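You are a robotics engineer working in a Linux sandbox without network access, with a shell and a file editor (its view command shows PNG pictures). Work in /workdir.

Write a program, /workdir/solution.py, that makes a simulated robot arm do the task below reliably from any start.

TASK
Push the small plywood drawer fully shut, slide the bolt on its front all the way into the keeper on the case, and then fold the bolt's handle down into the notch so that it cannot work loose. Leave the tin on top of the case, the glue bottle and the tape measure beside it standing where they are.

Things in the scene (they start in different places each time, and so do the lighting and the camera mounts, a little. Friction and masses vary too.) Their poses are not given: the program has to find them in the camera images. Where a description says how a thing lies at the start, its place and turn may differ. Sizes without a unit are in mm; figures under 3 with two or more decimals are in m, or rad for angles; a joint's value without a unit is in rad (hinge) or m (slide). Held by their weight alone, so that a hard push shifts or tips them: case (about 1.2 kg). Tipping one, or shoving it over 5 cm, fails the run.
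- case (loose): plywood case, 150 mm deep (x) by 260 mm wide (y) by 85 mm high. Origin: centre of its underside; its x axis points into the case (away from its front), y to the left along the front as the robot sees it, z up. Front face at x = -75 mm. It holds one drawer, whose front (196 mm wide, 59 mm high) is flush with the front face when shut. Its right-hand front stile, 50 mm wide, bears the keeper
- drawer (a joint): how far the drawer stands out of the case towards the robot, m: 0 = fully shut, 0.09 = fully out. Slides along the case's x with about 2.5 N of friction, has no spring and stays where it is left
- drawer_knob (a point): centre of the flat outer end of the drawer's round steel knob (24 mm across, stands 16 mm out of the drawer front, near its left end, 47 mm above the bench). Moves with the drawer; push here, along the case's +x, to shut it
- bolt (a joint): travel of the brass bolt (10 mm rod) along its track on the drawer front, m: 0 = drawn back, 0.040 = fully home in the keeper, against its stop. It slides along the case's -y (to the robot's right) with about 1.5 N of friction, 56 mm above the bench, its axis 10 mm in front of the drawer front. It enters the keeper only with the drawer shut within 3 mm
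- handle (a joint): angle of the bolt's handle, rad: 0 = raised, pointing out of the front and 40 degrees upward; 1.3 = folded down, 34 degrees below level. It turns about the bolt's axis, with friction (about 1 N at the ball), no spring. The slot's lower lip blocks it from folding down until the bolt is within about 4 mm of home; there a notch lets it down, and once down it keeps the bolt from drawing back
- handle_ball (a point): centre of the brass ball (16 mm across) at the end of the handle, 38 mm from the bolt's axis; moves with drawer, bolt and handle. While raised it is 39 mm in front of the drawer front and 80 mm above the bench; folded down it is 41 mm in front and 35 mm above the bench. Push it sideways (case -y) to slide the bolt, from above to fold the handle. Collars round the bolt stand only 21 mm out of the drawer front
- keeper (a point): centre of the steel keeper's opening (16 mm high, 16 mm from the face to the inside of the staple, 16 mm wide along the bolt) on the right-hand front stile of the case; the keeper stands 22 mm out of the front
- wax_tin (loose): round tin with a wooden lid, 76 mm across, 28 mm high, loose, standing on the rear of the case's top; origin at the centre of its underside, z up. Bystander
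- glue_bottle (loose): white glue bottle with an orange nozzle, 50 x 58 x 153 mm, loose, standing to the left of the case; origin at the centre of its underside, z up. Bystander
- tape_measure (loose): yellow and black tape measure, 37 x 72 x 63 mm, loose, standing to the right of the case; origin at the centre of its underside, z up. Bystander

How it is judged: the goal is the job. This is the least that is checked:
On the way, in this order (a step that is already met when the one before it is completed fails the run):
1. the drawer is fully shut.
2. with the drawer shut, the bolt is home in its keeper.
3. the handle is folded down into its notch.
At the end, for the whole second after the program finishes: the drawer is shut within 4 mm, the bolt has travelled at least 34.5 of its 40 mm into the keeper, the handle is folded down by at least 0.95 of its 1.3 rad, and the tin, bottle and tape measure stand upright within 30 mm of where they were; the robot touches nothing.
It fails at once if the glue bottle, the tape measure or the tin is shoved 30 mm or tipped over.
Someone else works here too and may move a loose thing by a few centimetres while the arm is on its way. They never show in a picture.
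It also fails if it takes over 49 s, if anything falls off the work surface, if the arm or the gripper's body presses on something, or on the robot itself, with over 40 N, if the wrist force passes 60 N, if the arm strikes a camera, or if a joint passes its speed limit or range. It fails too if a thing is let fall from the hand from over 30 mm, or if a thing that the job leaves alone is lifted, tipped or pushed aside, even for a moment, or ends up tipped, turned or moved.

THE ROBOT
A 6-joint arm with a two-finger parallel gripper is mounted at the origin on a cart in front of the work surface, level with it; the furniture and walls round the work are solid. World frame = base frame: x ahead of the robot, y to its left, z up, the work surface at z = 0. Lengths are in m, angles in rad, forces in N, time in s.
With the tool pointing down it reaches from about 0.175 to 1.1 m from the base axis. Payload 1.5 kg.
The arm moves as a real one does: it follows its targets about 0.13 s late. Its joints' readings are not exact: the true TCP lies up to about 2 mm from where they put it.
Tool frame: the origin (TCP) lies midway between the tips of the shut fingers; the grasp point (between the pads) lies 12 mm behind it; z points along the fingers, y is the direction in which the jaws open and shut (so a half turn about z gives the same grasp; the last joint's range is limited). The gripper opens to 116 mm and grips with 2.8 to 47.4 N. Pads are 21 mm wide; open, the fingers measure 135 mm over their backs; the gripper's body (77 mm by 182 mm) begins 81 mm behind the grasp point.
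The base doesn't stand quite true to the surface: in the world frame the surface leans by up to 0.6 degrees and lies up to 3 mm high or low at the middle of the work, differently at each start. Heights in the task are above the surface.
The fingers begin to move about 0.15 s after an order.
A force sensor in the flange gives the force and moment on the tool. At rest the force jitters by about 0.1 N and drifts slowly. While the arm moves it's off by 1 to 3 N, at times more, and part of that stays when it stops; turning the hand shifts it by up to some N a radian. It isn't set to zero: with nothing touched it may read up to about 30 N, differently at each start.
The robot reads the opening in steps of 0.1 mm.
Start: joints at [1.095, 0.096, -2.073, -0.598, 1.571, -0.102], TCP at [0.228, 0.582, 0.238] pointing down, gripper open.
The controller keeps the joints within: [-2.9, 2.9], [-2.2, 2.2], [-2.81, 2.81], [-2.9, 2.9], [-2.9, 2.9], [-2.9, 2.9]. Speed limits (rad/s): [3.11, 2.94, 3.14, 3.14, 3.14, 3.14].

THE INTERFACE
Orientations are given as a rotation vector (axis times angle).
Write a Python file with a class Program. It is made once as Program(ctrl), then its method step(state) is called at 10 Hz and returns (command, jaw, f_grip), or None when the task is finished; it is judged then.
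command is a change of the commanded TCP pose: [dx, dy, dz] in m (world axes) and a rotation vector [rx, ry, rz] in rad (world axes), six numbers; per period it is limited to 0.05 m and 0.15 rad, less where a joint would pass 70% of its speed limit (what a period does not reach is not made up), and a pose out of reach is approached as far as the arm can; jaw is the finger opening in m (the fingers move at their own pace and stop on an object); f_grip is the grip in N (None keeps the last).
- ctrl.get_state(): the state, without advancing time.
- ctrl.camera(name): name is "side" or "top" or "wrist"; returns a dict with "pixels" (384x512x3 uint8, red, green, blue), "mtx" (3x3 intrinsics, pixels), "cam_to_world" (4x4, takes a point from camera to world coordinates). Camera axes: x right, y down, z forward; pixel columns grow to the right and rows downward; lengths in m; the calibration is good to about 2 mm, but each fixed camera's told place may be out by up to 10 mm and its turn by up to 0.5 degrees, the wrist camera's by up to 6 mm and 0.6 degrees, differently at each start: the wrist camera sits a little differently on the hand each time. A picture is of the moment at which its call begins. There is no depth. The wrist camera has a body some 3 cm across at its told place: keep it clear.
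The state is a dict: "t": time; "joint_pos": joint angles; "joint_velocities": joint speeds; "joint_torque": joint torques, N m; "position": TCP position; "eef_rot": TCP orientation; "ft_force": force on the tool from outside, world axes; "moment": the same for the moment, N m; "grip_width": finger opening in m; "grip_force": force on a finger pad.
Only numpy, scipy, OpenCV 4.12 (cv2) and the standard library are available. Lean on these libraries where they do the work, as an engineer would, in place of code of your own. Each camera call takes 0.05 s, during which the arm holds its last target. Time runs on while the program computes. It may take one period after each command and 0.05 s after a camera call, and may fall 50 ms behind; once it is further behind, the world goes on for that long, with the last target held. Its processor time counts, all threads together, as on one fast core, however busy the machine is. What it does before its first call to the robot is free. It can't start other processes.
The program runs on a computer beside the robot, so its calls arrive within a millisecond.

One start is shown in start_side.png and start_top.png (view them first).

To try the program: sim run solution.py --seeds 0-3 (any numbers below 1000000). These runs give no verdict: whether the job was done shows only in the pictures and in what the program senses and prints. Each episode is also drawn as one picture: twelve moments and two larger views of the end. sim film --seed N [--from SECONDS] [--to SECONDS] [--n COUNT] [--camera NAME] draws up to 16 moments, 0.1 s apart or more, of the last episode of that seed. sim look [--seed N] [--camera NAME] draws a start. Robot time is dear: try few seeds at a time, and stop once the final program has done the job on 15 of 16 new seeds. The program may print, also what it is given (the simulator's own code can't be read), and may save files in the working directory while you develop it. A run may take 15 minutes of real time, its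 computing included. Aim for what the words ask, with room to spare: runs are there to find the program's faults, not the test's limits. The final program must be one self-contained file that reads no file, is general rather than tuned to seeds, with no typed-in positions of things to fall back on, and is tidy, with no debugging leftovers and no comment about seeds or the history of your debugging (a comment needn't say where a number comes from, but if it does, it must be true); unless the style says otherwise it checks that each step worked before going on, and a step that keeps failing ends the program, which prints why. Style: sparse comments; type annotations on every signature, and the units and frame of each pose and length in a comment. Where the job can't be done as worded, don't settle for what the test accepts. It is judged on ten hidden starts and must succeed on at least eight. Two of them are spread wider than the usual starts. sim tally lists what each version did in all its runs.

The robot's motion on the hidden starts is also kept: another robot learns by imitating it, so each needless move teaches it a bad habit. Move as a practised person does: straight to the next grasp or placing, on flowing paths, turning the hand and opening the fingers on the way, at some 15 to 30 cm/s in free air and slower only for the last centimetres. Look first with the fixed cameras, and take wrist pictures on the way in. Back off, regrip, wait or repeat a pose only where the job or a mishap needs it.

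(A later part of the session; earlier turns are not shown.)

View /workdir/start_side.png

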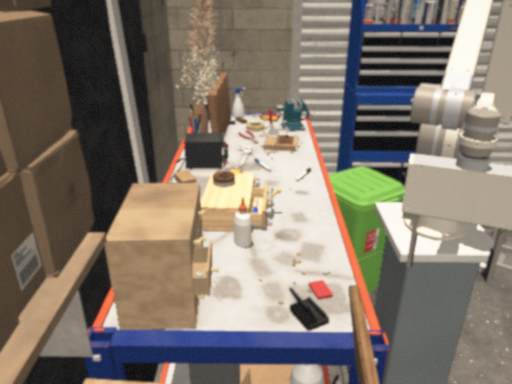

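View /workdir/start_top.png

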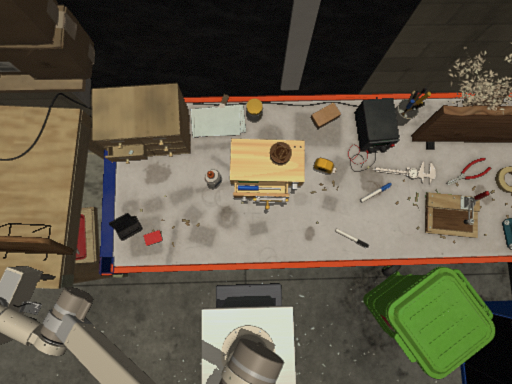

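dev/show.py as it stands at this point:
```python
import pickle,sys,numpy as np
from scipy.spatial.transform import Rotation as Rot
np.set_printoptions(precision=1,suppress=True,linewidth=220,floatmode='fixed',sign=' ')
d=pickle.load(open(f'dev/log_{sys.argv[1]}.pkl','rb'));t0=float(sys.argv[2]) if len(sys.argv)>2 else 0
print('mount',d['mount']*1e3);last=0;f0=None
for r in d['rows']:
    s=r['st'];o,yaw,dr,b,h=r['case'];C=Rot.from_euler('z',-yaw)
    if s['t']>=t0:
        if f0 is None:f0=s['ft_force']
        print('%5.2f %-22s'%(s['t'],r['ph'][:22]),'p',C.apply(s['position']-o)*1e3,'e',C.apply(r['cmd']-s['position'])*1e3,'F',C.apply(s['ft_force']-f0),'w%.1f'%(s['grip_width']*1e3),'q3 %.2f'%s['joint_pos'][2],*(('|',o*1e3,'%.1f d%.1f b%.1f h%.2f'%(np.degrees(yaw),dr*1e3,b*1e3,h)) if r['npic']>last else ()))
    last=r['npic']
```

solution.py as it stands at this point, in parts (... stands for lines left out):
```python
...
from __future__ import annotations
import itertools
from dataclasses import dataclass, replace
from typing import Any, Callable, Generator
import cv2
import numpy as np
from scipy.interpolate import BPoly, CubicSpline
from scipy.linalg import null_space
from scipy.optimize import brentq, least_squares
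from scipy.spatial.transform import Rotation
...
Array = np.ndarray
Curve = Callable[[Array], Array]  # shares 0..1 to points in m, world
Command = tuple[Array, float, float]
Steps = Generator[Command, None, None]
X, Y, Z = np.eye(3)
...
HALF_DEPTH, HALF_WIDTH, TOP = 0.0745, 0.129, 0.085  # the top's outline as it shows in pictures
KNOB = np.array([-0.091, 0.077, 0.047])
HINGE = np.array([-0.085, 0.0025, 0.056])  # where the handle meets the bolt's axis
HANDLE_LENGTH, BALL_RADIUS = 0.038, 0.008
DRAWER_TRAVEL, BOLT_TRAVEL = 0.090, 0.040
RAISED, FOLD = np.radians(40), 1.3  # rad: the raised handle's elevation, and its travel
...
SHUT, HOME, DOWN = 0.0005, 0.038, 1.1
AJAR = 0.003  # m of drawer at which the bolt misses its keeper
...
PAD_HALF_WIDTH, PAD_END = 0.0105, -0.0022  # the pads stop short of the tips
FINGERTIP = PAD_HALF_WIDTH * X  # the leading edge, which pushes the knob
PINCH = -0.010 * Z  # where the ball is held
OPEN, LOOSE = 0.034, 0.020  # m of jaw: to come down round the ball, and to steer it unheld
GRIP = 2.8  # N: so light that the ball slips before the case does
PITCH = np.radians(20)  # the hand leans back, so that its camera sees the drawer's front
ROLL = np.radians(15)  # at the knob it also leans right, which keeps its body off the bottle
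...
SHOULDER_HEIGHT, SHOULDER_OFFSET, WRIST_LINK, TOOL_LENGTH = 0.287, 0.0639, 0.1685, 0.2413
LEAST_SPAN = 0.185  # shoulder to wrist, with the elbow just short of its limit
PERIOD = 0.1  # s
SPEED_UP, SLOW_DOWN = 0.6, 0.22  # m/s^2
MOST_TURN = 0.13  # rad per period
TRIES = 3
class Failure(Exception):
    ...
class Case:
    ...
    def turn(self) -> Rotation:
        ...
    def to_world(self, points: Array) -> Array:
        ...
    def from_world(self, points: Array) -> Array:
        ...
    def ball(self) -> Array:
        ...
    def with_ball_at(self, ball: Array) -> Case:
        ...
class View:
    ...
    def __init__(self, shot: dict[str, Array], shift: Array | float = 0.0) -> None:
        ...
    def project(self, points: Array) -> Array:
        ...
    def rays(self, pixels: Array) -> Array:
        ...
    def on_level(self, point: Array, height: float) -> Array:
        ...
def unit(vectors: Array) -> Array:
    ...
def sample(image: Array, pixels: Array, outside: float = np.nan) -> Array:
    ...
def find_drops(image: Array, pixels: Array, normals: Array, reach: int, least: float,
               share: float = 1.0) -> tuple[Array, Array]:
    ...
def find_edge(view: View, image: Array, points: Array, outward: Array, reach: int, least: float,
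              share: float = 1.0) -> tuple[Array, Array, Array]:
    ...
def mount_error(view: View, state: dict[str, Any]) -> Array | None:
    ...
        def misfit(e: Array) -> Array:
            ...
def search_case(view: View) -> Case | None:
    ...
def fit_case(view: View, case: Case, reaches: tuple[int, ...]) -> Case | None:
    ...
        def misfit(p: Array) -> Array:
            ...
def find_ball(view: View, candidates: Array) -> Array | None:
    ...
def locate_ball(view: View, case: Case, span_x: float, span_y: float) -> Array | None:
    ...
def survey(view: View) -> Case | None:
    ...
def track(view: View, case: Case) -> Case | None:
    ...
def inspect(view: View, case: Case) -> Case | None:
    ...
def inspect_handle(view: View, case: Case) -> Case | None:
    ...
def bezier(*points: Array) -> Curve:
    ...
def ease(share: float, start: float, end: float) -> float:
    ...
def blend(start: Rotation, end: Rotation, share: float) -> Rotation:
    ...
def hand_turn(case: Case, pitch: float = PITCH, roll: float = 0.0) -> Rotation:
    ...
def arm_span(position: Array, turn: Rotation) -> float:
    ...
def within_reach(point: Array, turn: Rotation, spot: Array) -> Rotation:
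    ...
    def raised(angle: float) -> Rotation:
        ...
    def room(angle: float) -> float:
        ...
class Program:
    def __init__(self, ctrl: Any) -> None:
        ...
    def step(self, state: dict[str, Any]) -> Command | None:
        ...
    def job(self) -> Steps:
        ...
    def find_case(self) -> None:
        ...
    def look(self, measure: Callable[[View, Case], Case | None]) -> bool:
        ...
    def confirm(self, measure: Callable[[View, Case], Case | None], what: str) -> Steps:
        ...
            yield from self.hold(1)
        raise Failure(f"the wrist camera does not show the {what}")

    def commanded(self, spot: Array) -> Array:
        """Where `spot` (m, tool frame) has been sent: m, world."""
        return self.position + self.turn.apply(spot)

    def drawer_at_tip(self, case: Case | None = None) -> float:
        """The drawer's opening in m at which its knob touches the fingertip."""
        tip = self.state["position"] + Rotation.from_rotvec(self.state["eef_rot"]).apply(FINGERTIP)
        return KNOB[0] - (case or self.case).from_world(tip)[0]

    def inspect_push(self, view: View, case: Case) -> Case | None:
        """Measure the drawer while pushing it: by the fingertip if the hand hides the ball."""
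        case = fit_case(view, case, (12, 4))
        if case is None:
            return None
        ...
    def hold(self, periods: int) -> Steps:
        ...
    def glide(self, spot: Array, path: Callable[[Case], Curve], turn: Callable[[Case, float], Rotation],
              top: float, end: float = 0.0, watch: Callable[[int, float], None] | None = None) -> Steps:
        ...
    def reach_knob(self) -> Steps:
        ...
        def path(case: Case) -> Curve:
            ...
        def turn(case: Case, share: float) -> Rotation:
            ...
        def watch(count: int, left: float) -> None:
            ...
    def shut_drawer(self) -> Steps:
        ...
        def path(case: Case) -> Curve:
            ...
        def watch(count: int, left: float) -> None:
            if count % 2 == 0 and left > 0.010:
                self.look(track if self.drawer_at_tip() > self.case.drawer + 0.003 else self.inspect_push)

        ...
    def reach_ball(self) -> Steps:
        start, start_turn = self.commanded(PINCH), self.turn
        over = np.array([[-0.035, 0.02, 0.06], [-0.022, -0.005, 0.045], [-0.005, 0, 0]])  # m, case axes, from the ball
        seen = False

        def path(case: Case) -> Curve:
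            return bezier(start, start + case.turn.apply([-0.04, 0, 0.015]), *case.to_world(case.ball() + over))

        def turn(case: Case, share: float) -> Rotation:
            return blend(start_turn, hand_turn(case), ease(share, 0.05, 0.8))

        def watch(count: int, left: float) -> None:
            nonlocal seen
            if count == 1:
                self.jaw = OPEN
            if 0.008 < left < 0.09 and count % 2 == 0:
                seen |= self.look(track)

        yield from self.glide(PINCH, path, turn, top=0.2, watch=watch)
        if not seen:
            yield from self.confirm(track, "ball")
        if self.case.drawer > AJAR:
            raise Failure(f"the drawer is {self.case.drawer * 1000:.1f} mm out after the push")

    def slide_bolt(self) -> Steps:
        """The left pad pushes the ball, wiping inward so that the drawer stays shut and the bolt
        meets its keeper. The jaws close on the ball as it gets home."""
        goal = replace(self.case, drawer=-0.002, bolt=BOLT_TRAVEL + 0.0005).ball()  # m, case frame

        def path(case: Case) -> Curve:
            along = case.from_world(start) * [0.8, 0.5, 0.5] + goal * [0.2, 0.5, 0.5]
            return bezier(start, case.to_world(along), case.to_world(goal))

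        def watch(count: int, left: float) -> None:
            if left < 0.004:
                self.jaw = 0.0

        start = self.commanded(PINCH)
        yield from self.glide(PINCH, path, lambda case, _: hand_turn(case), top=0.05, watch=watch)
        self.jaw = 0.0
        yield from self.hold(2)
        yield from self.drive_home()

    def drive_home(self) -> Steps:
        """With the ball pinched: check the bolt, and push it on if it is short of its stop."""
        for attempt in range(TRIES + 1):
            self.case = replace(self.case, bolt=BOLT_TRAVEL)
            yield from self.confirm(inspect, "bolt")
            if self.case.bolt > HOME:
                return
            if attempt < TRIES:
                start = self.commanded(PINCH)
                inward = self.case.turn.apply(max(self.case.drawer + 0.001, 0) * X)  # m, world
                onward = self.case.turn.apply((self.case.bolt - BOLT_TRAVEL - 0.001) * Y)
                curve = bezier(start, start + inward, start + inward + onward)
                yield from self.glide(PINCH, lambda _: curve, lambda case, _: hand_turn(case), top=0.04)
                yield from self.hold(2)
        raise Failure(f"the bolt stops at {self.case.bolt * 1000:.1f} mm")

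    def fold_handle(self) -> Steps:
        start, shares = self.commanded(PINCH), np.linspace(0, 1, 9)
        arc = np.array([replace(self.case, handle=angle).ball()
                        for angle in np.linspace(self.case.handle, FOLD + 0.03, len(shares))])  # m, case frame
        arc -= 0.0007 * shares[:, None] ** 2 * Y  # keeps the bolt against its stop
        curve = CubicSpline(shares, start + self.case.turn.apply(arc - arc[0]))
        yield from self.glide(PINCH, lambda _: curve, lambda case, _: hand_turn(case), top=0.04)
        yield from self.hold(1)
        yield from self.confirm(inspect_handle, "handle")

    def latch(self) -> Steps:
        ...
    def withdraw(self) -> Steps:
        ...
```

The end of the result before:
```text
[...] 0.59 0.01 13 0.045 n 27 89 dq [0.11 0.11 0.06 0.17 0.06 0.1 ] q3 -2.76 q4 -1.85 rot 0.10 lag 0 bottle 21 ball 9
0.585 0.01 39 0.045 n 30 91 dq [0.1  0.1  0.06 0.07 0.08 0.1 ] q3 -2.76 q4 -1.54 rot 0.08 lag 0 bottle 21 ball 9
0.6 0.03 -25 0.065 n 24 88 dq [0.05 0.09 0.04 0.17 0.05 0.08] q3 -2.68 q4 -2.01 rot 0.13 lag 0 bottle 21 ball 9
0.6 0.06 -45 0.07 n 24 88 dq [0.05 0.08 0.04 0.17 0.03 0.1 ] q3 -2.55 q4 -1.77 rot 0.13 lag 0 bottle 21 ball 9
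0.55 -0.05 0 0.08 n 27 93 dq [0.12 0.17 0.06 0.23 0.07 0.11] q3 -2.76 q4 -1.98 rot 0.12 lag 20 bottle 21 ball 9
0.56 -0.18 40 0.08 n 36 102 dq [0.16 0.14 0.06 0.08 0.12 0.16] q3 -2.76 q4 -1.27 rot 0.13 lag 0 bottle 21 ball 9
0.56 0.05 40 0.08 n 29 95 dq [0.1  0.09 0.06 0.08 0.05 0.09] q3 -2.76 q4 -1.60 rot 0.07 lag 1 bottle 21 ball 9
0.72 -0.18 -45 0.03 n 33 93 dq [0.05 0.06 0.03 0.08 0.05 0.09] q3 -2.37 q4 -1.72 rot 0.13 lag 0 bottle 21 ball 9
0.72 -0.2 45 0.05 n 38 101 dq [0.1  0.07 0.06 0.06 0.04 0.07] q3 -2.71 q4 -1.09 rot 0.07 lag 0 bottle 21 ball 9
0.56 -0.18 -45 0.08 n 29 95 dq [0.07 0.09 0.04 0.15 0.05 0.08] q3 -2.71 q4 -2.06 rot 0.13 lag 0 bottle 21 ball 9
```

```bash
cd /workdir; cat solution.py dev/logger.py > dev/try.py; sim run dev/try.py --seeds 2-9 | grep -v -e drawn -e printed; python3 dev/sum.py 8; sim tally | tail -2
```

View /workdir/dev/W.png

```text
seed 2: ran (12.05 s)
  peaks (forces smoothed over 0.04 s; joint_speed as a share of its limit): {'wrist_N': 5.4, 'joint_speed': 0.31}
    log 34370431
seed 3: ran (11.25 s)
  peaks (forces smoothed over 0.04 s; joint_speed as a share of its limit): {'wrist_N': 5.79, 'joint_speed': 0.34}
    log 34710375
seed 4: ran (11.4 s)
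  peaks (forces smoothed over 0.04 s; joint_speed as a share of its limit): {'wrist_N': 6.47, 'joint_speed': 0.31}
    log 36740239
seed 5: ran (11.75 s)
  peaks (forces smoothed over 0.04 s; joint_speed as a share of its limit): {'wrist_N': 5.3, 'joint_speed': 0.31}
    log 33530388
seed 6: ran (11.4 s)
  peaks (forces smoothed over 0.04 s; joint_speed as a share of its limit): {'wrist_N': 5.33, 'joint_speed': 0.26}
    log 35100470
seed 7: ran (10.95 s)
  peaks (forces smoothed over 0.04 s; joint_speed as a share of its limit): {'wrist_N': 6.08, 'joint_speed': 0.49}
    log 35030282
seed 8: ran (10.9 s)
  peaks (forces smoothed over 0.04 s; joint_speed as a share of its limit): {'wrist_N': 5.75, 'joint_speed': 0.52}
    log 33870211
seed 9: ran (12.6 s)
  peaks (forces smoothed over 0.04 s; joint_speed as a share of its limit): {'wrist_N': 5.03, 'joint_speed': 0.33}
    log 34460244
8 run
34710375 T9.9 top [601.2 -35.9] -11 d43 wrist-top [-6.2  5.9] -0.9 | push yaw 0.1 d-1.1 | ball z-2.0 d-0.6 b7.8 | d0.7 b39.8 h1.30 | latch shift [ 0.4 -0.7] 0.1 end ball [-116.4  -37.3] q3 -2.76 tpush 3.0 12
36740239 T10.1 top [ 632.2 -101.8] -10 d63 wrist-top [ 8.8 -1.7] 0.3 | push yaw -0.7 d0.3 | ball z2.8 d-0.8 b9.5 | d1.7 b40.1 h1.30 | latch shift [ 0.7 -0.8] 0.4 end ball [-117.3  -37.8] q3 -2.76 tpush 3.2 10
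33530388 T10.4 top [651.3 -38.0] 6 d45 wrist-top [-2.4 -3.6] -0.7 | push yaw -0.2 d-0.1 | ball z-1.0 d0.1 b6.2 | d-0.0 b40.9 h1.30 | latch shift [ 2.6 -3.8] 2.2 end ball [-115.4  -37.9] q3 -2.75 tpush 3.2 12
34370431 T10.7 top [ 685.0 -103.0] 5 d63 wrist-top [-12.3  -6.1] -0.9 | push yaw -0.0 d0.1 | ball z-0.7 d-0.0 b7.5 | d0.8 b40.6 h1.30 | latch shift [ 2.5 -2.6] 1.8 end ball [-116.1  -37.2] q3 -2.73 tpush 3.5 12
35100470 T10.1 top [ 660.0 -173.5] -24 d35 wrist-top [-3.4  3.4] -0.7 | push yaw -0.1 d0.1 | ball z1.6 d-0.6 b2.8 | d0.4 b39.6 h1.30 | latch shift [-0.2 -0.5] -0.0 end ball [-116.1  -37.2] q3 -2.58 tpush 3.5 10
35030282 T9.6 top [ 600.2   32.4] -25 d65 wrist-top [-4.7 -0.3] -0.8 | push yaw 0.3 d0.1 | ball z1.6 d-0.8 b9.2 | d0.3 b39.1 h1.30 | latch shift [-0.1 -0.7] 0.1 end ball [-115.9  -37.0] q3 -2.69 tpush 2.8 10
33870211 T9.6 top [ 589.8    9.2] 13 d42 wrist-top [-2.5 -0.2] -0.7 | push yaw -0.5 d-0.1 | ball z-0.3 d-0.4 b6.1 | d0.9 b39.4 h1.30 | latch shift [ 1.3 -0.5] 0.8 end ball [-116.3  -37.1] q3 -2.76 tpush 3.0 10
34460244 T11.2 top [ 585.7   11.3] 39 d42 wrist-top [-10.9  -8.2] -0.6 | push yaw -0.1 d-0.5 | ball z-0.1 d-0.9 b7.3 | d0.5 b40.3 h1.30 | latch shift [ 6.5 -0.7] 3.6 end ball [-116.2  -37.6] q3 -2.76 tpush 3.4 16
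version 6, dev/try.py: 8 runs, on seeds 2-9; peak wrist force 6 N, highest fall 0 mm, largest shift of a thing to be left alone 4 mm
The program as it stands hasn't run.
```

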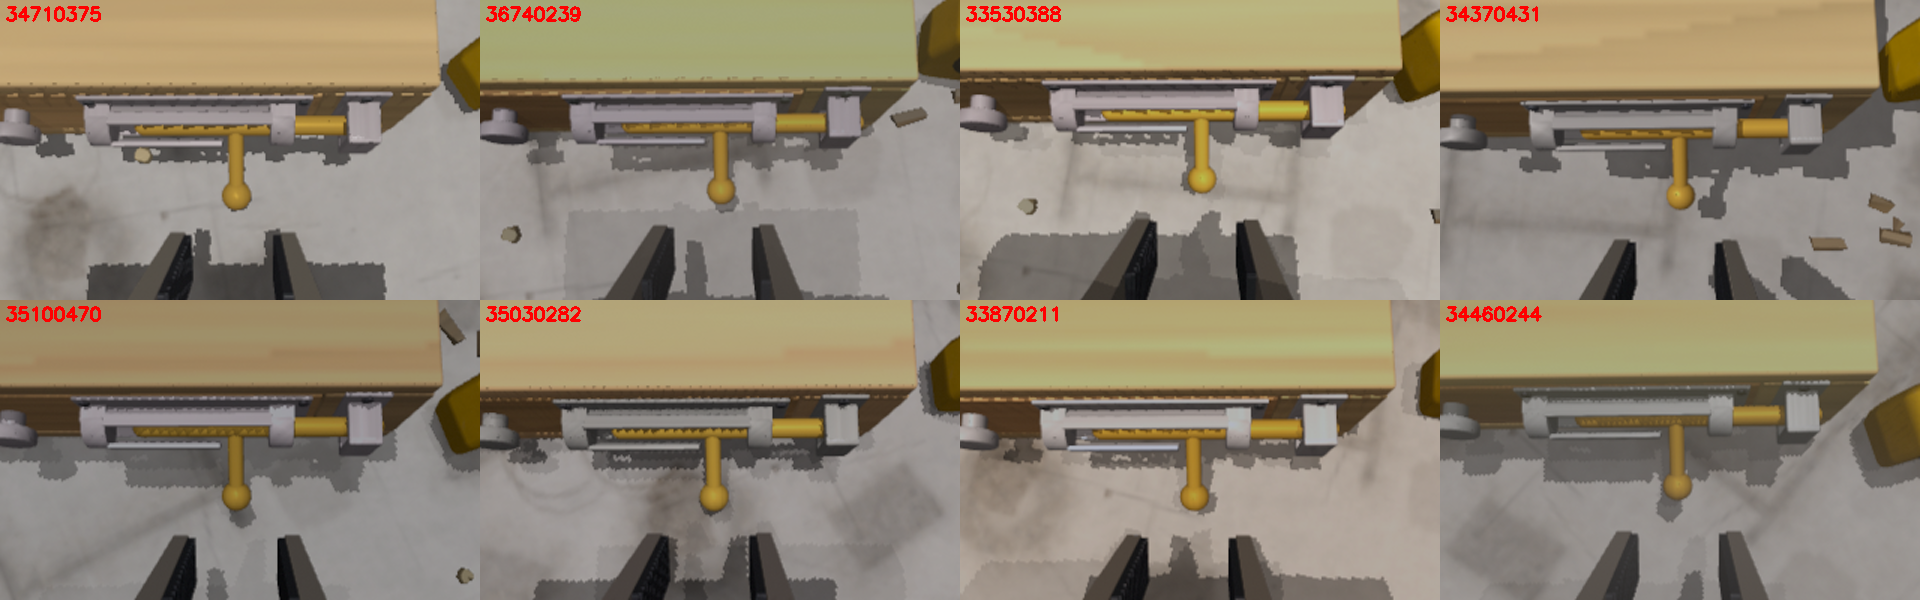

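```bash
cd /workdir; for k in "33530388 4.2" "34370431 6.2" "34460244 6" "34710375 5.8"; do echo $k; python3 dev/show.py $k | grep -v withdraw/gl; done
```

```text
33530388 4.2
mount [-5.3 -2.3 -2.2]
 4.20 shut_drawer/glide      p [-112.8   77.9   43.8] e [ 6.3 -0.1 -2.7] F [ 0.0  0.0  0.0] w0.5 q3 -2.52
 4.30 shut_drawer/glide      p [-107.8   78.1   42.4] e [ 5.7 -0.2 -2.7] F [-0.7 -0.2  0.4] w0.5 q3 -2.51
 4.40 shut_drawer/hold       p [-102.8   78.3   40.9] e [ 3.1 -0.4 -2.3] F [ 1.5  0.0  0.0] w0.5 q3 -2.50
 4.50 shut_drawer/hold       p [-99.8  78.3  39.6] e [ 0.1 -0.4 -1.1] F [ 1.0  0.5 -0.8] w0.5 q3 -2.49
 4.60 reach_ball/glide       p [-99.6  78.1  39.2] e [-0.4 -0.4 -0.7] F [ 1.0  0.0 -0.9] w0.5 q3 -2.49 | [651.0 -40.0   0.0] 5.6 d-0.1 b5.1 h0.00
 4.75 reach_ball/glide       p [-99.6  78.1  39.2] e [-5.8 -0.8  1.9] F [ 1.0 -0.1 -0.9] w0.5 q3 -2.49
 4.85 reach_ball/glide       p [-101.1   78.5   40.3] e [-13.4  -4.2   7.9] F [ 3.4  1.1 -3.9] w0.5 q3 -2.49
 4.95 reach_ball/glide       p [-109.7   76.6   45.9] e [-14.6 -10.5  15.1] F [ 3.1  1.6 -4.1] w0.5 q3 -2.51
 5.05 reach_ball/glide       p [-120.4   69.6   56.7] e [-10.9 -15.5  19.0] F [ 2.8  2.0 -4.3] w3.3 q3 -2.54
 5.15 reach_ball/glide       p [-127.8   58.8   71.4] e [ -7.3 -18.4  18.0] F [ 4.9  2.0 -2.2] w14.7 q3 -2.56 | [651.0 -40.3   0.0] 5.5 d-0.3 b5.4 h0.00
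 5.30 reach_ball/glide       p [-132.0   43.2   91.3] e [ -4.1 -17.4   8.5] F [ 4.0  1.0 -4.0] w31.7 q3 -2.57
 5.40 reach_ball/glide       p [-134.2   31.1   99.6] e [ -0.5 -20.4   6.1] F [ 3.8  2.3 -3.9] w33.7 q3 -2.57 | [651.8 -39.5  -1.2] 5.5 d0.2 b6.3 h0.00
 5.55 reach_ball/glide       p [-136.1   15.4  104.3] e [  7.2 -15.2  -4.7] F [ 3.6  2.1 -4.3] w34.0 q3 -2.57
 5.65 reach_ball/glide       p [-132.7    6.2  101.2] e [  8.3  -9.6 -10.8] F [ 2.1  2.1 -3.6] w34.0 q3 -2.56 | [652.2 -39.5  -1.0] 5.5 d0.1 b6.2 h0.00
 5.80 reach_ball/glide       p [-125.2   -2.1   90.4] e [ 4.7 -2.1 -7.6] F [ 3.3  1.3 -2.6] w34.0 q3 -2.54
 5.90 reach_ball/glide       p [-122.1   -3.5   84.4] e [ 4.0 -0.7 -7.6] F [ 3.1  1.7 -2.5] w34.0 q3 -2.53
 6.00 reach_ball/glide       p [-119.5   -4.7   78.2] e [ 3.0  0.8 -5.3] F [ 3.5  1.4 -3.1] w34.0 q3 -2.52
 6.10 latch/slide_bolt/glide p [-117.8   -5.6   73.6] e [ 1.9  1.8 -2.6] F [ 3.0  2.2 -3.2] w34.0 q3 -2.52
 6.20 latch/slide_bolt/glide p [-116.8   -5.9   71.5] e [ 1.3 -1.6 -0.4] F [ 2.7  1.6 -3.4] w34.0 q3 -2.52
 6.30 latch/slide_bolt/glide p [-115.7   -6.3   71.5] e [ 0.9 -6.0 -0.4] F [ 2.7  2.3 -3.4] w31.2 q3 -2.51
 6.40 latch/slide_bolt/glide p [-114.0   -8.8   72.7] e [-0.0 -8.5 -1.6] F [ 2.4  4.3 -5.4] w22.0 q3 -2.51
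 6.50 latch/slide_bolt/glide p [-113.0  -14.0   73.3] e [-0.0 -8.3 -2.2] F [ 3.6  3.7 -4.4] w20.3 q3 -2.51
 6.60 latch/slide_bolt/glide p [-112.2  -19.7   73.0] e [ 0.3 -7.4 -2.0] F [ 1.8  4.4 -2.7] w20.1 q3 -2.50
 6.70 latch/slide_bolt/glide p [-111.2  -25.3   72.7] e [ 0.7 -6.6 -1.6] F [ 1.8  4.7 -1.2] w20.0 q3 -2.50
 6.80 latch/slide_bolt/glide p [-110.2  -30.4   72.3] e [ 0.9 -5.6 -1.3] F [ 1.2  3.7 -2.5] w20.0 q3 -2.49
 6.90 latch/slide_bolt/hold  p [-109.2  -34.8   72.1] e [ 0.5 -3.2 -1.1] F [ 1.6  4.1 -3.2] w20.0 q3 -2.49
 7.00 latch/slide_bolt/hold  p [-108.5  -37.4   72.0] e [-0.2 -0.6 -1.0] F [ 2.1  4.1 -2.8] w17.2 q3 -2.48
 7.10 latch/slide_bolt/drive p [-111.1  -31.8   72.0] e [-0.3  0.0 -0.9] F [ 1.4  3.4 -2.0] w15.5 q3 -2.48 | [654.1 -42.0  -1.0] 7.3 d0.0 b34.1 h0.00
 7.25 latch/slide_bolt/drive p [-111.1  -31.6   71.9] e [ 0.3 -1.1 -0.8] F [ 0.5  1.1  0.7] w15.5 q3 -2.48
 7.35 latch/slide_bolt/drive p [-110.7  -31.9   71.3] e [ 0.2 -3.5 -0.3] F [ 0.9  4.0  0.1] w15.5 q3 -2.48
 7.45 latch/slide_bolt/drive p [-110.4  -34.2   71.2] e [ 0.1 -4.3 -0.2] F [ 0.4  3.2 -1.0] w15.5 q3 -2.48
 7.55 latch/slide_bolt/drive p [-110.3  -37.0   71.3] e [-0.0 -1.5 -0.3] F [ 1.3  3.6 -2.8] w15.5 q3 -2.47
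 7.65 latch/fold_handle/glid p [-110.5  -38.0   71.3] e [ 0.0 -0.4 -0.3] F [ 2.4  3.5 -3.9] w15.5 q3 -2.47 | [654.2 -42.1  -1.0] 7.4 d-0.4 b40.5 h0.00
 7.80 latch/fold_handle/glid p [-110.5  -38.0   71.3] e [-0.8 -0.4 -1.3] F [ 2.1  3.6 -3.9] w15.5 q3 -2.47
 7.90 latch/fold_handle/glid p [-110.5  -38.0   71.2] e [-2.4 -0.4 -3.3] F [ 2.1  3.4 -0.6] w15.5 q3 -2.47
 8.00 latch/fold_handle/glid p [-110.5  -38.7   70.4] e [-4.5  0.3 -6.0] F [ 0.3  4.4  0.6] w15.5 q3 -2.47
 8.10 latch/fold_handle/glid p [-110.6  -39.8   68.4] e [-6.1  1.4 -7.7] F [ 0.8  3.6  0.7] w15.5 q3 -2.47
 8.20 latch/fold_handle/glid p [-112.9  -39.8   64.2] e [-5.1  1.4 -7.2] F [ 3.7  1.6 -2.2] w15.5 q3 -2.48
 8.30 latch/fold_handle/glid p [-115.3  -39.6   59.6] e [-3.6  1.1 -6.5] F [ 5.8  0.6 -2.0] w15.5 q3 -2.48
 8.40 latch/fold_handle/glid p [-117.1  -39.1   55.2] e [-2.2  0.6 -6.1] F [ 5.6  0.4 -2.9] w15.5 q3 -2.48
 8.50 latch/fold_handle/glid p [-118.2  -38.7   51.0] e [-1.1  0.1 -5.9] F [ 5.4  0.5 -1.9] w15.5 q3 -2.48
 8.60 latch/fold_handle/glid p [-119.1  -38.2   46.7] e [ 0.1 -0.4 -5.5] F [ 5.9  1.4 -1.4] w15.5 q3 -2.48
 8.70 latch/fold_handle/glid p [-120.3  -37.5   42.0] e [ 2.0 -1.2 -4.7] F [ 7.1  0.1 -1.6] w15.5 q3 -2.48
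 8.80 latch/fold_handle/glid p [-121.4  -36.9   37.1] e [ 4.4 -1.9 -3.7] F [ 6.2  1.2 -1.1] w15.5 q3 -2.48
 8.90 latch/fold_handle/glid p [-120.6  -37.3   33.0] e [ 5.2 -1.6 -3.2] F [ 3.7  3.2 -1.4] w15.5 q3 -2.48
 9.00 latch/fold_handle/glid p [-118.9  -38.2   29.3] e [ 5.4 -0.8 -3.0] F [ 1.7  3.4 -2.3] w15.5 q3 -2.47
 9.10 latch/fold_handle/hold p [-116.4  -39.4   26.3] e [ 4.3  0.4 -2.2] F [ 0.1  2.8 -2.5] w15.5 q3 -2.46
 9.20 withdraw/hold          p [-114.8  -38.5   24.2] e [ 2.2  0.7 -0.0] F [ 1.0  1.9 -3.5] w15.5 q3 -2.46 | [654.6 -42.6  -1.0] 7.8 d-0.0 b40.9 h1.30
 9.40 withdraw/hold          p [-113.5  -38.0   23.9] e [ 0.8  0.2  0.2] F [ 1.1  0.2 -5.1] w15.5 q3 -2.46
10.40                        p [-149.9  -37.0   84.2] e [-2.8 -0.8 -0.0] F [ 3.0  1.9 -3.4] w34.0 q3 -2.56
34370431 6.2
mount [ 3.4 -1.8 -1.0]
 6.20 reach_ball/glide       p [-124.7   -3.7   92.0] e [ 4.2 -1.8 -8.8] F [ 0.0  0.0  0.0] w34.0 q3 -2.46
 6.30 reach_ball/glide       p [-122.0   -5.3   85.0] e [ 4.0 -0.2 -7.9] F [ 0.2 -0.6  0.2] w34.0 q3 -2.46
 6.40 reach_ball/glide       p [-119.7   -6.6   78.2] e [ 3.3  1.4 -5.1] F [-1.4 -0.5  0.1] w34.0 q3 -2.45
 6.50 latch/slide_bolt/glide p [-118.0   -7.3   73.6] e [ 2.3  2.3 -2.6] F [-1.1 -0.8 -0.0] w34.0 q3 -2.44
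 6.60 latch/slide_bolt/glide p [-116.8   -7.0   71.5] e [ 1.5 -1.8 -0.5] F [-1.4 -0.4  0.1] w34.0 q3 -2.44
 6.70 latch/slide_bolt/glide p [-115.5   -7.6   71.5] e [ 0.8 -6.1 -0.5] F [-0.5  0.0 -0.1] w31.2 q3 -2.44
 6.80 latch/slide_bolt/glide p [-113.4  -10.0   72.9] e [-0.4 -8.7 -1.9] F [-0.4  2.2 -1.3] w22.0 q3 -2.43
 6.90 latch/slide_bolt/glide p [-112.6  -14.9   73.0] e [-0.1 -8.7 -2.0] F [-2.0  2.1  0.4] w20.3 q3 -2.43
 7.00 latch/slide_bolt/glide p [-111.8  -20.8   72.8] e [ 0.3 -7.6 -1.8] F [-1.9  2.0  1.3] w20.1 q3 -2.42
 7.10 latch/slide_bolt/glide p [-110.9  -26.5   72.6] e [ 0.7 -6.7 -1.5] F [-2.7  2.2  1.7] w20.0 q3 -2.42
 7.20 latch/slide_bolt/glide p [-109.9  -31.7   72.3] e [ 0.8 -5.1 -1.3] F [-2.5  1.6  1.5] w20.0 q3 -2.41
 7.30 latch/slide_bolt/hold  p [-108.9  -35.8   72.2] e [ 0.2 -2.2 -1.1] F [-2.0  1.4  1.2] w20.0 q3 -2.40
 7.40 latch/slide_bolt/hold  p [-108.3  -37.7   72.1] e [-0.4 -0.3 -1.0] F [-2.3  1.9  1.1] w17.2 q3 -2.40
 7.50 latch/slide_bolt/drive p [-110.3  -34.6   72.0] e [-0.4 -0.0 -1.0] F [-2.6  1.5  1.7] w15.5 q3 -2.40 | [ 677.3 -108.5   -0.7] 4.9 d-0.1 b36.9 h0.00
 7.65 latch/slide_bolt/drive p [-110.3  -34.5   71.9] e [ 0.3 -1.1 -0.9] F [-3.2  0.0  3.1] w15.5 q3 -2.40
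 7.75 latch/slide_bolt/drive p [-109.9  -34.9   71.7] e [ 0.1 -3.8 -0.7] F [-3.4  1.8  2.8] w15.5 q3 -2.40
 7.85 latch/slide_bolt/drive p [-109.6  -37.2   71.8] e [-0.1 -1.4 -0.7] F [-3.8  1.2  1.5] w15.5 q3 -2.40
 7.95 latch/fold_handle/glid p [-109.7  -38.2   71.8] e [-0.1 -0.4 -0.8] F [-2.6  1.6  0.5] w15.5 q3 -2.40 | [ 677.3 -108.5   -0.7] 4.9 d-0.6 b40.6 h0.00
 8.10 latch/fold_handle/glid p [-109.7  -38.2   71.7] e [-0.9 -0.4 -1.7] F [-2.6  1.2  2.8] w15.5 q3 -2.40
 8.20 latch/fold_handle/glid p [-110.1  -38.2   70.7] e [-2.1 -0.4 -2.9] F [-3.9  1.3  4.9] w15.5 q3 -2.40
 8.30 latch/fold_handle/glid p [-110.3  -38.8   69.4] e [-4.0  0.1 -5.0] F [-3.7  2.4  4.0] w15.5 q3 -2.40
 8.40 latch/fold_handle/glid p [-110.2  -40.0   67.8] e [-5.7  1.4 -7.1] F [-2.5  1.7  3.8] w15.5 q3 -2.40
 8.50 latch/fold_handle/glid p [-112.3  -40.1   64.0] e [-5.0  1.4 -7.0] F [ 0.5 -0.6  1.3] w15.5 q3 -2.40
 8.60 latch/fold_handle/glid p [-114.6  -39.9   59.7] e [-3.5  1.1 -6.6] F [ 2.1 -1.8  0.6] w15.5 q3 -2.40
 8.70 latch/fold_handle/glid p [-116.4  -39.4   55.3] e [-2.2  0.7 -6.2] F [ 1.6 -1.8  1.3] w15.5 q3 -2.40
 8.80 latch/fold_handle/glid p [-117.5  -39.1   51.1] e [-1.1  0.2 -5.9] F [ 1.5 -2.0  1.9] w15.5 q3 -2.40
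 8.90 latch/fold_handle/glid p [-118.2  -38.6   46.8] e [-0.0 -0.3 -5.6] F [ 2.4 -1.4  1.7] w15.5 q3 -2.40
 9.00 latch/fold_handle/glid p [-119.3  -38.0   42.1] e [ 1.8 -1.0 -4.9] F [ 1.4 -1.6  2.2] w15.5 q3 -2.40
 9.10 latch/fold_handle/glid p [-120.4  -37.3   37.1] e [ 4.1 -1.8 -3.7] F [ 1.5 -1.7  2.3] w15.5 q3 -2.40
 9.20 latch/fold_handle/glid p [-119.9  -37.5   32.9] e [ 5.2 -1.7 -3.2] F [ 0.5  1.9  1.4] w15.5 q3 -2.40
 9.30 latch/fold_handle/glid p [-118.3  -38.5   29.1] e [ 5.6 -0.8 -2.9] F [-2.1  1.1  1.1] w15.5 q3 -2.39
 9.40 latch/fold_handle/hold p [-116.2  -39.5   25.9] e [ 4.9  0.2 -1.7] F [-3.1  1.2  0.8] w15.5 q3 -2.39
 9.50 withdraw/hold          p [-115.3  -38.2   23.9] e [ 2.5  0.5  0.2] F [-3.3  0.1 -0.5] w15.5 q3 -2.38 | [ 678.4 -108.8   -0.7] 5.5 d0.8 b40.6 h1.30
 9.70 withdraw/hold          p [-113.8  -37.8   23.7] e [ 1.0  0.1  0.4] F [-3.4 -1.8 -2.1] w15.5 q3 -2.38
10.70                        p [-150.3  -37.1   84.0] e [-2.5 -0.6  0.2] F [ 0.2  0.7  0.2] w34.0 q3 -2.48
34460244 6
mount [-0.8 -3.4  1.3]
 6.05 reach_ball/glide       p [-119.4   -5.8   79.1] e [ 3.8  0.8 -6.0] F [ 0.0  0.0  0.0] w34.0 q3 -2.58
 6.15 latch/slide_bolt/glide p [-116.9   -5.0   74.1] e [ 2.1  0.2 -3.1] F [-1.0  0.1  0.2] w34.0 q3 -2.58
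 6.25 latch/slide_bolt/glide p [-115.4   -4.7   71.7] e [ 0.9 -3.9 -0.7] F [-0.8  0.5 -0.0] w34.0 q3 -2.58
 6.35 latch/slide_bolt/glide p [-114.1   -7.1   71.7] e [ 0.2 -6.6 -0.7] F [-1.4  0.6  0.0] w31.2 q3 -2.57
 6.45 latch/slide_bolt/glide p [-111.8  -11.6   73.1] e [-1.4 -6.9 -2.1] F [-3.1  2.6  0.2] w22.0 q3 -2.56
 6.55 latch/slide_bolt/glide p [-110.9  -16.2   72.9] e [-1.4 -7.2 -1.9] F [-2.0  3.0  1.9] w20.3 q3 -2.55
 6.65 latch/slide_bolt/glide p [-110.6  -21.8   72.7] e [-0.7 -6.6 -1.7] F [-2.4  3.4  1.8] w20.1 q3 -2.54
 6.75 latch/slide_bolt/glide p [-110.1  -27.1   72.4] e [ 0.1 -6.1 -1.4] F [-2.5  2.4  1.0] w20.0 q3 -2.53
 6.85 latch/slide_bolt/glide p [-109.5  -32.0   72.1] e [ 0.4 -4.8 -1.1] F [-2.6  2.0  1.3] w20.0 q3 -2.52
 6.95 latch/slide_bolt/hold  p [-108.7  -36.0   72.0] e [ 0.0 -2.0 -1.0] F [-2.8  1.6  1.1] w20.0 q3 -2.52
 7.05 latch/slide_bolt/hold  p [-108.3  -37.9   71.9] e [-0.4 -0.1 -0.9] F [-2.5  2.2  1.4] w17.2 q3 -2.51
 7.15 latch/fold_handle/glid p [-108.7  -38.0   71.9] e [-0.6 -0.1 -0.9] F [-2.2  1.9  0.9] w15.5 q3 -2.51 | [575.7   5.1  -0.1] 38.3 d-0.5 b40.2 h0.00
 7.30 latch/fold_handle/glid p [-108.7  -38.0   71.9] e [-1.4 -0.0 -1.9] F [-2.0  2.1  1.4] w15.5 q3 -2.51
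 7.40 latch/fold_handle/glid p [-109.0  -38.1   71.4] e [-2.6  0.0 -3.6] F [-2.0  3.1  2.8] w15.5 q3 -2.51
 7.50 latch/fold_handle/glid p [-110.7  -38.2   69.0] e [-3.0  0.1 -4.6] F [-3.7  2.6  3.3] w15.5 q3 -2.51
 7.60 latch/fold_handle/glid p [-112.0  -39.2   66.4] e [-3.4  1.1 -5.6] F [-1.5  3.7  2.3] w15.5 q3 -2.51
 7.70 latch/fold_handle/glid p [-113.2  -40.5   63.4] e [-3.5  2.4 -6.4] F [-1.4  3.2  2.3] w15.5 q3 -2.51
 7.80 latch/fold_handle/glid p [-114.8  -40.4   59.6] e [-2.7  2.3 -6.5] F [-0.1  1.0  1.1] w15.5 q3 -2.51
 7.90 latch/fold_handle/glid p [-116.1  -40.2   55.7] e [-1.9  2.0 -6.6] F [ 0.4 -1.1  1.3] w15.5 q3 -2.51
 8.00 latch/fold_handle/glid p [-117.0  -39.7   51.5] e [-1.1  1.5 -6.3] F [-0.2 -1.2  1.7] w15.5 q3 -2.51
 8.10 latch/fold_handle/glid p [-117.4  -39.0   47.1] e [-0.3  0.7 -5.9] F [-0.9 -1.6  1.7] w15.5 q3 -2.51
 8.20 latch/fold_handle/glid p [-117.5  -38.2   42.7] e [ 0.6 -0.2 -5.5] F [ 1.4 -1.8  1.6] w15.5 q3 -2.51
 8.30 latch/fold_handle/glid p [-117.9  -37.3   38.2] e [ 2.1 -1.2 -4.8] F [ 2.0 -1.6  2.3] w15.5 q3 -2.51
 8.40 latch/fold_handle/glid p [-118.3  -36.3   33.6] e [ 4.2 -2.3 -3.8] F [ 1.6 -1.0  2.0] w15.5 q3 -2.51
 8.50 latch/fold_handle/glid p [-117.2  -36.4   29.6] e [ 5.0 -2.3 -3.3] F [-1.0  1.2  2.6] w15.5 q3 -2.51
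 8.60 latch/fold_handle/hold p [-115.2  -36.4   25.8] e [ 4.4 -2.3 -1.7] F [-2.9  2.1  1.1] w15.5 q3 -2.51
 8.70 latch/drive_home/glide p [-113.3  -34.3   23.5] e [ 2.2 -2.2  0.7] F [-3.7  2.4  0.2] w15.5 q3 -2.50 | [576.2   4.3  -0.1] 38.9 d0.2 b37.0 h1.30
 8.90 latch/drive_home/glide p [-111.4  -35.4   23.7] e [ 1.3 -2.0  0.4] F [-2.9  0.8 -2.4] w15.5 q3 -2.50
 9.00 latch/drive_home/hold  p [-110.6  -37.1   24.6] e [ 0.7 -3.4 -0.4] F [-2.7  1.9 -2.4] w15.5 q3 -2.50
 9.10 latch/drive_home/hold  p [-109.2  -39.4   25.1] e [-0.6 -1.0 -1.0] F [-2.9  2.0 -2.3] w15.5 q3 -2.49
 9.20 latch/drive_home/glide p [-112.9  -35.3   25.4] e [-1.3  0.1 -1.2] F [-2.5  1.6 -1.7] w15.5 q3 -2.49 | [580.1   4.7  -0.1] 40.5 d0.7 b37.4 h1.30
 9.35 latch/drive_home/glide p [-112.8  -35.0   25.1] e [-0.3 -0.6 -0.9] F [-2.8 -0.6  0.3] w15.5 q3 -2.49
 9.45 latch/drive_home/hold  p [-112.1  -34.9   24.0] e [-0.4 -3.8  0.2] F [-3.5  0.4 -0.1] w15.5 q3 -2.48
 9.55 latch/drive_home/hold  p [-111.3  -35.9   23.5] e [-1.1 -2.8  0.6] F [-3.1  1.3 -1.3] w15.5 q3 -2.48
 9.65 latch/drive_home/glide p [-111.7  -35.7   23.8] e [-1.6 -2.0  0.4] F [-2.4  1.5 -2.3] w15.5 q3 -2.48 | [580.8   4.9  -0.1] 40.9 d-0.4 b38.0 h1.30
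 9.80 latch/drive_home/glide p [-112.0  -36.2   24.0] e [-0.8 -2.6  0.1] F [-0.6  1.9 -0.5] w15.5 q3 -2.48
 9.90 latch/drive_home/hold  p [-112.1  -37.5   24.3] e [-0.6 -3.2 -0.2] F [-1.0  1.7 -0.7] w15.5 q3 -2.47
10.00 latch/drive_home/hold  p [-112.1  -39.5   24.7] e [-0.6 -1.2 -0.6] F [-0.9  2.8 -1.5] w15.5 q3 -2.47
10.10 withdraw/hold          p [-112.6  -38.2   25.1] e [-0.6 -0.1 -0.9] F [-1.0  2.8 -1.0] w15.5 q3 -2.47 | [581.5   4.1  -0.1] 41.6 d0.5 b40.3 h1.30
10.25 withdraw/hold          p [-112.7  -38.3   25.1] e [-0.6 -0.0 -0.9] F [-0.6  3.0 -1.0] w15.5 q3 -2.47
11.25                        p [-151.9  -40.1   84.3] e [-1.3  1.8 -0.2] F [-0.4 -0.2  0.0] w34.0 q3 -2.52
34710375 5.8
mount [-1.1 -0.9  2.7]
 5.85 reach_ball/glide       p [-128.5   -4.7   88.3] e [ 8.7 -1.1 -5.3] F [ 0.0  0.0  0.0] w34.0 q3 -2.66
 5.95 reach_ball/glide       p [-123.6   -6.0   83.4] e [ 6.2  0.3 -6.4] F [ 0.9  0.2  1.0] w34.0 q3 -2.65
 6.05 reach_ball/glide       p [-120.1   -6.1   77.5] e [ 4.3  0.6 -4.6] F [ 0.2 -0.3  1.2] w34.0 q3 -2.64
 6.15 latch/slide_bolt/glide p [-117.7   -5.8   73.1] e [ 2.6  0.5 -2.1] F [ 0.3 -0.0  0.3] w34.0 q3 -2.64
 6.25 latch/slide_bolt/glide p [-116.2   -5.6   71.2] e [ 1.4 -3.5 -0.1] F [ 0.1  0.1  1.0] w34.0 q3 -2.63
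 6.35 latch/slide_bolt/glide p [-115.2   -7.6   71.3] e [ 1.1 -6.5 -0.3] F [ 0.1  1.3  0.2] w31.2 q3 -2.63
 6.45 latch/slide_bolt/glide p [-114.1  -11.7   71.6] e [ 0.8 -7.3 -0.5] F [-1.7  2.4  1.2] w22.0 q3 -2.63
 6.55 latch/slide_bolt/glide p [-113.1  -17.0   71.6] e [ 0.7 -6.9 -0.6] F [-2.0  2.5  0.5] w20.3 q3 -2.63
 6.65 latch/slide_bolt/glide p [-112.0  -22.3   71.8] e [ 0.7 -6.5 -0.8] F [-1.5  3.1  0.8] w20.1 q3 -2.63
 6.75 latch/slide_bolt/glide p [-111.2  -27.3   71.8] e [ 1.2 -6.3 -0.8] F [-1.0  3.1  1.5] w20.0 q3 -2.63
 6.85 latch/slide_bolt/glide p [-110.4  -32.2   71.9] e [ 1.4 -4.8 -0.8] F [-1.7  2.0  0.6] w20.0 q3 -2.63
 6.95 latch/slide_bolt/hold  p [-109.8  -35.9   71.8] e [ 1.1 -2.1 -0.8] F [-1.4  2.0  0.7] w20.0 q3 -2.63
 7.05 latch/slide_bolt/hold  p [-109.6  -37.5   71.8] e [ 0.9 -0.5 -0.8] F [-1.3  2.2  1.2] w17.2 q3 -2.63
 7.15 latch/fold_handle/glid p [-109.7  -37.3   72.0] e [ 0.5 -0.2 -1.0] F [-2.2  0.7 -1.1] w15.5 q3 -2.63 | [599.0 -29.0  -2.0] -11.6 d-0.7 b39.7 h0.00
 7.30 latch/fold_handle/glid p [-109.5  -37.3   72.1] e [-0.6 -0.2 -2.1] F [-2.1  0.2 -2.1] w15.5 q3 -2.63
 7.40 latch/fold_handle/glid p [-109.6  -37.3   71.5] e [-2.0 -0.2 -3.6] F [-3.4 -0.1  4.2] w15.5 q3 -2.63
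 7.50 latch/fold_handle/glid p [-109.4  -37.3   70.5] e [-4.3 -0.2 -6.1] F [-2.7 -0.7  5.0] w15.5 q3 -2.63
 7.60 latch/fold_handle/glid p [-109.8  -37.2   67.8] e [-5.6 -0.3 -7.0] F [-3.0 -1.4  5.1] w15.5 q3 -2.63
 7.70 latch/fold_handle/glid p [-110.7  -37.2   64.1] e [-5.9 -0.4 -7.1] F [-2.8 -1.8  4.3] w15.5 q3 -2.63
 7.80 latch/fold_handle/glid p [-113.0  -37.1   59.7] e [-4.5 -0.5 -6.6] F [ 1.8 -2.6  1.7] w15.5 q3 -2.63
 7.90 latch/fold_handle/glid p [-114.9  -37.0   55.5] e [-3.2 -0.7 -6.4] F [ 2.3 -1.8  2.2] w15.5 q3 -2.63
 8.00 latch/fold_handle/glid p [-116.2  -37.0   51.3] e [-1.9 -0.7 -6.1] F [ 2.8 -0.4  1.7] w15.5 q3 -2.63
 8.10 latch/fold_handle/glid p [-117.8  -37.1   46.8] e [ 0.0 -0.7 -5.6] F [ 3.5  0.3  1.8] w15.5 q3 -2.63
 8.20 latch/fold_handle/glid p [-119.6  -37.1   42.0] e [ 2.6 -0.8 -4.8] F [ 2.8  0.1  2.0] w15.5 q3 -2.63
 8.30 latch/fold_handle/glid p [-120.7  -37.1   37.5] e [ 5.0 -0.8 -4.0] F [ 2.4  0.7  3.5] w15.5 q3 -2.63
 8.40 latch/fold_handle/glid p [-119.7  -37.1   33.2] e [ 5.5 -0.9 -3.5] F [-1.6  0.4  1.9] w15.5 q3 -2.63
 8.50 latch/fold_handle/glid p [-117.6  -37.2   29.6] e [ 5.4 -1.0 -3.3] F [-2.4  1.4  1.1] w15.5 q3 -2.62
 8.60 latch/fold_handle/hold p [-114.7  -37.2   26.6] e [ 3.9 -1.0 -2.5] F [-2.0  1.8  1.0] w15.5 q3 -2.61
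 8.70 withdraw/hold          p [-112.4  -37.4   24.6] e [ 1.4 -0.9 -0.4] F [-2.5  1.2  0.3] w15.5 q3 -2.61 | [599.2 -29.2  -2.0] -11.7 d0.7 b39.8 h1.30
 8.90 withdraw/hold          p [-111.5  -37.7   24.2] e [ 0.6 -0.6 -0.0] F [-1.5  1.3 -1.9] w15.5 q3 -2.60
 9.90                        p [-147.4  -37.9   85.1] e [-3.6 -0.3 -0.9] F [ 0.7 -0.2  1.1] w34.0 q3 -2.72
```

```bash
cd /workdir; python3 - <<'E'
s=open('solution.py').read()
def rep(a,b):
    global s
    assert s.count(a)==1,a
    s=s.replace(a,b)
rep("[-0.005, 0, 0]])","[-0.003, 0, 0]])")
rep("drawer=-0.002, bolt","drawer=-0.0015, bolt")
rep("""            if left < 0.004:
                self.jaw = 0.0
""","""            if left < 0.004:
                self.jaw = 0.0
            elif left < 0.025 and count % 2 == 0:
                self.look(lambda view, case: fit_case(view, case, (12, 4)))
""")
rep('''    def drawer_at_tip(self, case: Case | None = None) -> float:
        """The drawer's opening in m at which its knob touches the fingertip."""
        tip = self.state["position"] + Rotation.from_rotvec(self.state["eef_rot"]).apply(FINGERTIP)
        return KNOB[0] - (case or self.case).from_world(tip)[0]
''','''    def measured(self, spot: Array) -> Array:
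        """Where `spot` (m, tool frame) is: m, world."""
        return self.state["position"] + Rotation.from_rotvec(self.state["eef_rot"]).apply(spot)

    def drawer_at_tip(self, case: Case) -> float:
        """The drawer's opening in m at which its knob touches the fingertip."""
        return KNOB[0] - case.from_world(self.measured(FINGERTIP))[0]
''')
rep("self.look(track if self.drawer_at_tip() > self.case.drawer + 0.003 else self.inspect_push)","""touching = self.drawer_at_tip(self.case) < self.case.drawer + 0.003
                self.look(self.inspect_push if touching else track)""")
rep("""        arc -= 0.0007 * shares[:, None] ** 2 * Y  # keeps the bolt against its stop
        curve = CubicSpline(shares, start + self.case.turn.apply(arc - arc[0]))
        yield from self.glide(PINCH, lambda _: curve, lambda case, _: hand_turn(case), top=0.04)
""","""        arc -= 0.0005 * shares[:, None] ** 2 * Y  # keeps the bolt against its stop

        def path(case: Case) -> Curve:
            drift = case.turn.inv().apply(self.measured(PINCH) - start) * Y  # m, case axes: would move the bolt
            return CubicSpline(shares, start + case.turn.apply(arc - arc[0] - 0.8 * drift))

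        yield from self.glide(PINCH, path, lambda case, _: hand_turn(case), top=0.04)
""")
rep("""                inward = self.case.turn.apply(max(self.case.drawer + 0.001, 0) * X)  # m, world
""","""                caught = self.case.bolt < BOLT_TRAVEL - 0.006  # on the keeper's edge, with the drawer ajar
                inward = self.case.turn.apply(caught * max(self.case.drawer + 0.001, 0) * X)  # m, world
""")
open('solution.py','w').write(s)
E
cat solution.py dev/logger.py > dev/try.py; sim run dev/try.py --seeds 9-16 | grep -v -e drawn -e printed; python3 dev/sum.py 8; sim tally | tail -2
```

View /workdir/dev/W.png

```text
seed 9: ran (11.35 s)
  peaks (forces smoothed over 0.04 s; joint_speed as a share of its limit): {'wrist_N': 5.84, 'joint_speed': 0.33}
    log 34460244
seed 10: ran (10.8 s)
  peaks (forces smoothed over 0.04 s; joint_speed as a share of its limit): {'wrist_N': 7.05, 'joint_speed': 0.42}
    log 35750383
seed 11: ran (11.25 s)
  peaks (forces smoothed over 0.04 s; joint_speed as a share of its limit): {'wrist_N': 16.73, 'joint_speed': 0.56}
    log 32850239
seed 12: ran (11.35 s)
  peaks (forces smoothed over 0.04 s; joint_speed as a share of its limit): {'wrist_N': 5.59, 'joint_speed': 0.3}
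    log 32830274
seed 13: ran (11.5 s)
  peaks (forces smoothed over 0.04 s; joint_speed as a share of its limit): {'wrist_N': 7.55, 'joint_speed': 0.62}
    log 36680432
seed 14: ran (11.1 s)
  peaks (forces smoothed over 0.04 s; joint_speed as a share of its limit): {'wrist_N': 4.85, 'joint_speed': 0.32}
    log 32790224
seed 15: ran (12.55 s)
  peaks (forces smoothed over 0.04 s; joint_speed as a share of its limit): {'wrist_N': 6.41, 'joint_speed': 0.43}
    log 33830534
seed 16: ran (7.9 s)
  peaks (forces smoothed over 0.04 s; joint_speed as a share of its limit): {'wrist_N': 6.49, 'joint_speed': 0.33}
    Stopped: the drawer stays 0.7 mm out.
    log 33170260
8 run
35750383 T9.4 top [ 582.4    0.6] -11 d37 wrist-top [-1.6 -3.4] -0.2 | push yaw 0.0 d0.1 | ball z2.1 d-0.6 b8.6 | d0.1 b39.9 h1.30 | latch shift [-0.3 -0.4] -0.0 end ball [-115.9  -37.5] q3 -2.76 tpush 2.9 10
32830274 T10.0 top [673.9 -70.5] 1 d48 wrist-top [-3.4 -8.0] -0.3 | push yaw -0.4 d0.3 | ball z2.0 d-0.3 b9.7 | d2.4 b39.7 h1.30 | latch shift [ 2.6 -3.7] 2.4 end ball [-118.1  -36.6] q3 -2.70 tpush 3.2 10
34460244 T10.0 top [ 585.7   11.3] 39 d42 wrist-top [-10.9  -8.2] -0.6 | push yaw -0.1 d-0.5 | ball z-0.1 d-0.8 b7.3 | d-0.0 b38.6 h1.30 | latch shift [ 1.0  0.1] 0.7 end ball [-115.7  -35.6] q3 -2.76 tpush 3.4 10
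32850239 T9.9 top [589.3 -75.6] -13 d55 wrist-top [ 7.8 -3.4] -0.7 | push yaw -0.2 d0.3 | ball z-2.7 d0.7 b4.5 | d1.1 b39.9 h1.30 | latch shift [ 0.6 -0.2] 0.5 end ball [-116.9  -37.2] q3 -2.76 tpush 3.0 10
32790224 T9.8 top [ 625.6   47.8] 25 d40 wrist-top [  0.1 -14.1] -1.2 | push yaw 0.0 d0.2 | ball z0.4 d0.2 b6.8 | d0.3 b39.8 h1.30 | latch shift [ 1.9 -1.2] 1.0 end ball [-115.7  -36.3] q3 -2.76 tpush 3.0 10
36680432 T10.2 top [ 596.9   34.6] 2 d50 wrist-top [-11.5  -7.4] -0.5 | push yaw -0.7 d-0.1 | ball z1.8 d-0.6 b1.6 | d1.1 b40.3 h1.30 | latch shift [ 1.2 -0.7] 0.5 end ball [-116.8  -37.7] q3 -2.76 tpush 2.9 12
33170260 T6.5 top [ 600.3 -157.2] -17 d55 wrist-top [ 3.5  7.5] -0.6 | push yaw -1.5 d0.7 | ball z0.0 d0.7 b5.0 | d0.7 b5.0 h0.00 | latch shift [-0.1 -1.2] 0.1 end ball None q3 -2.76 tpush 3.4 8
33830534 T11.2 top [ 599.2   31.7] -22 d45 wrist-top [-7.6 -9.1] -1.3 | push yaw 0.4 d-0.7 | ball z-4.2 d-0.0 b3.8 | d1.3 b38.9 h1.30 | latch shift [-6.1 -6.4] 4.7 end ball [-116.5  -37.5] q3 -2.72 tpush 2.8 16
version 7, dev/try.py: 8 runs, on seeds 9-16; peak wrist force 17 N, highest fall 0 mm, largest shift of a thing to be left alone 6 mm
The program as it stands hasn't run.
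```

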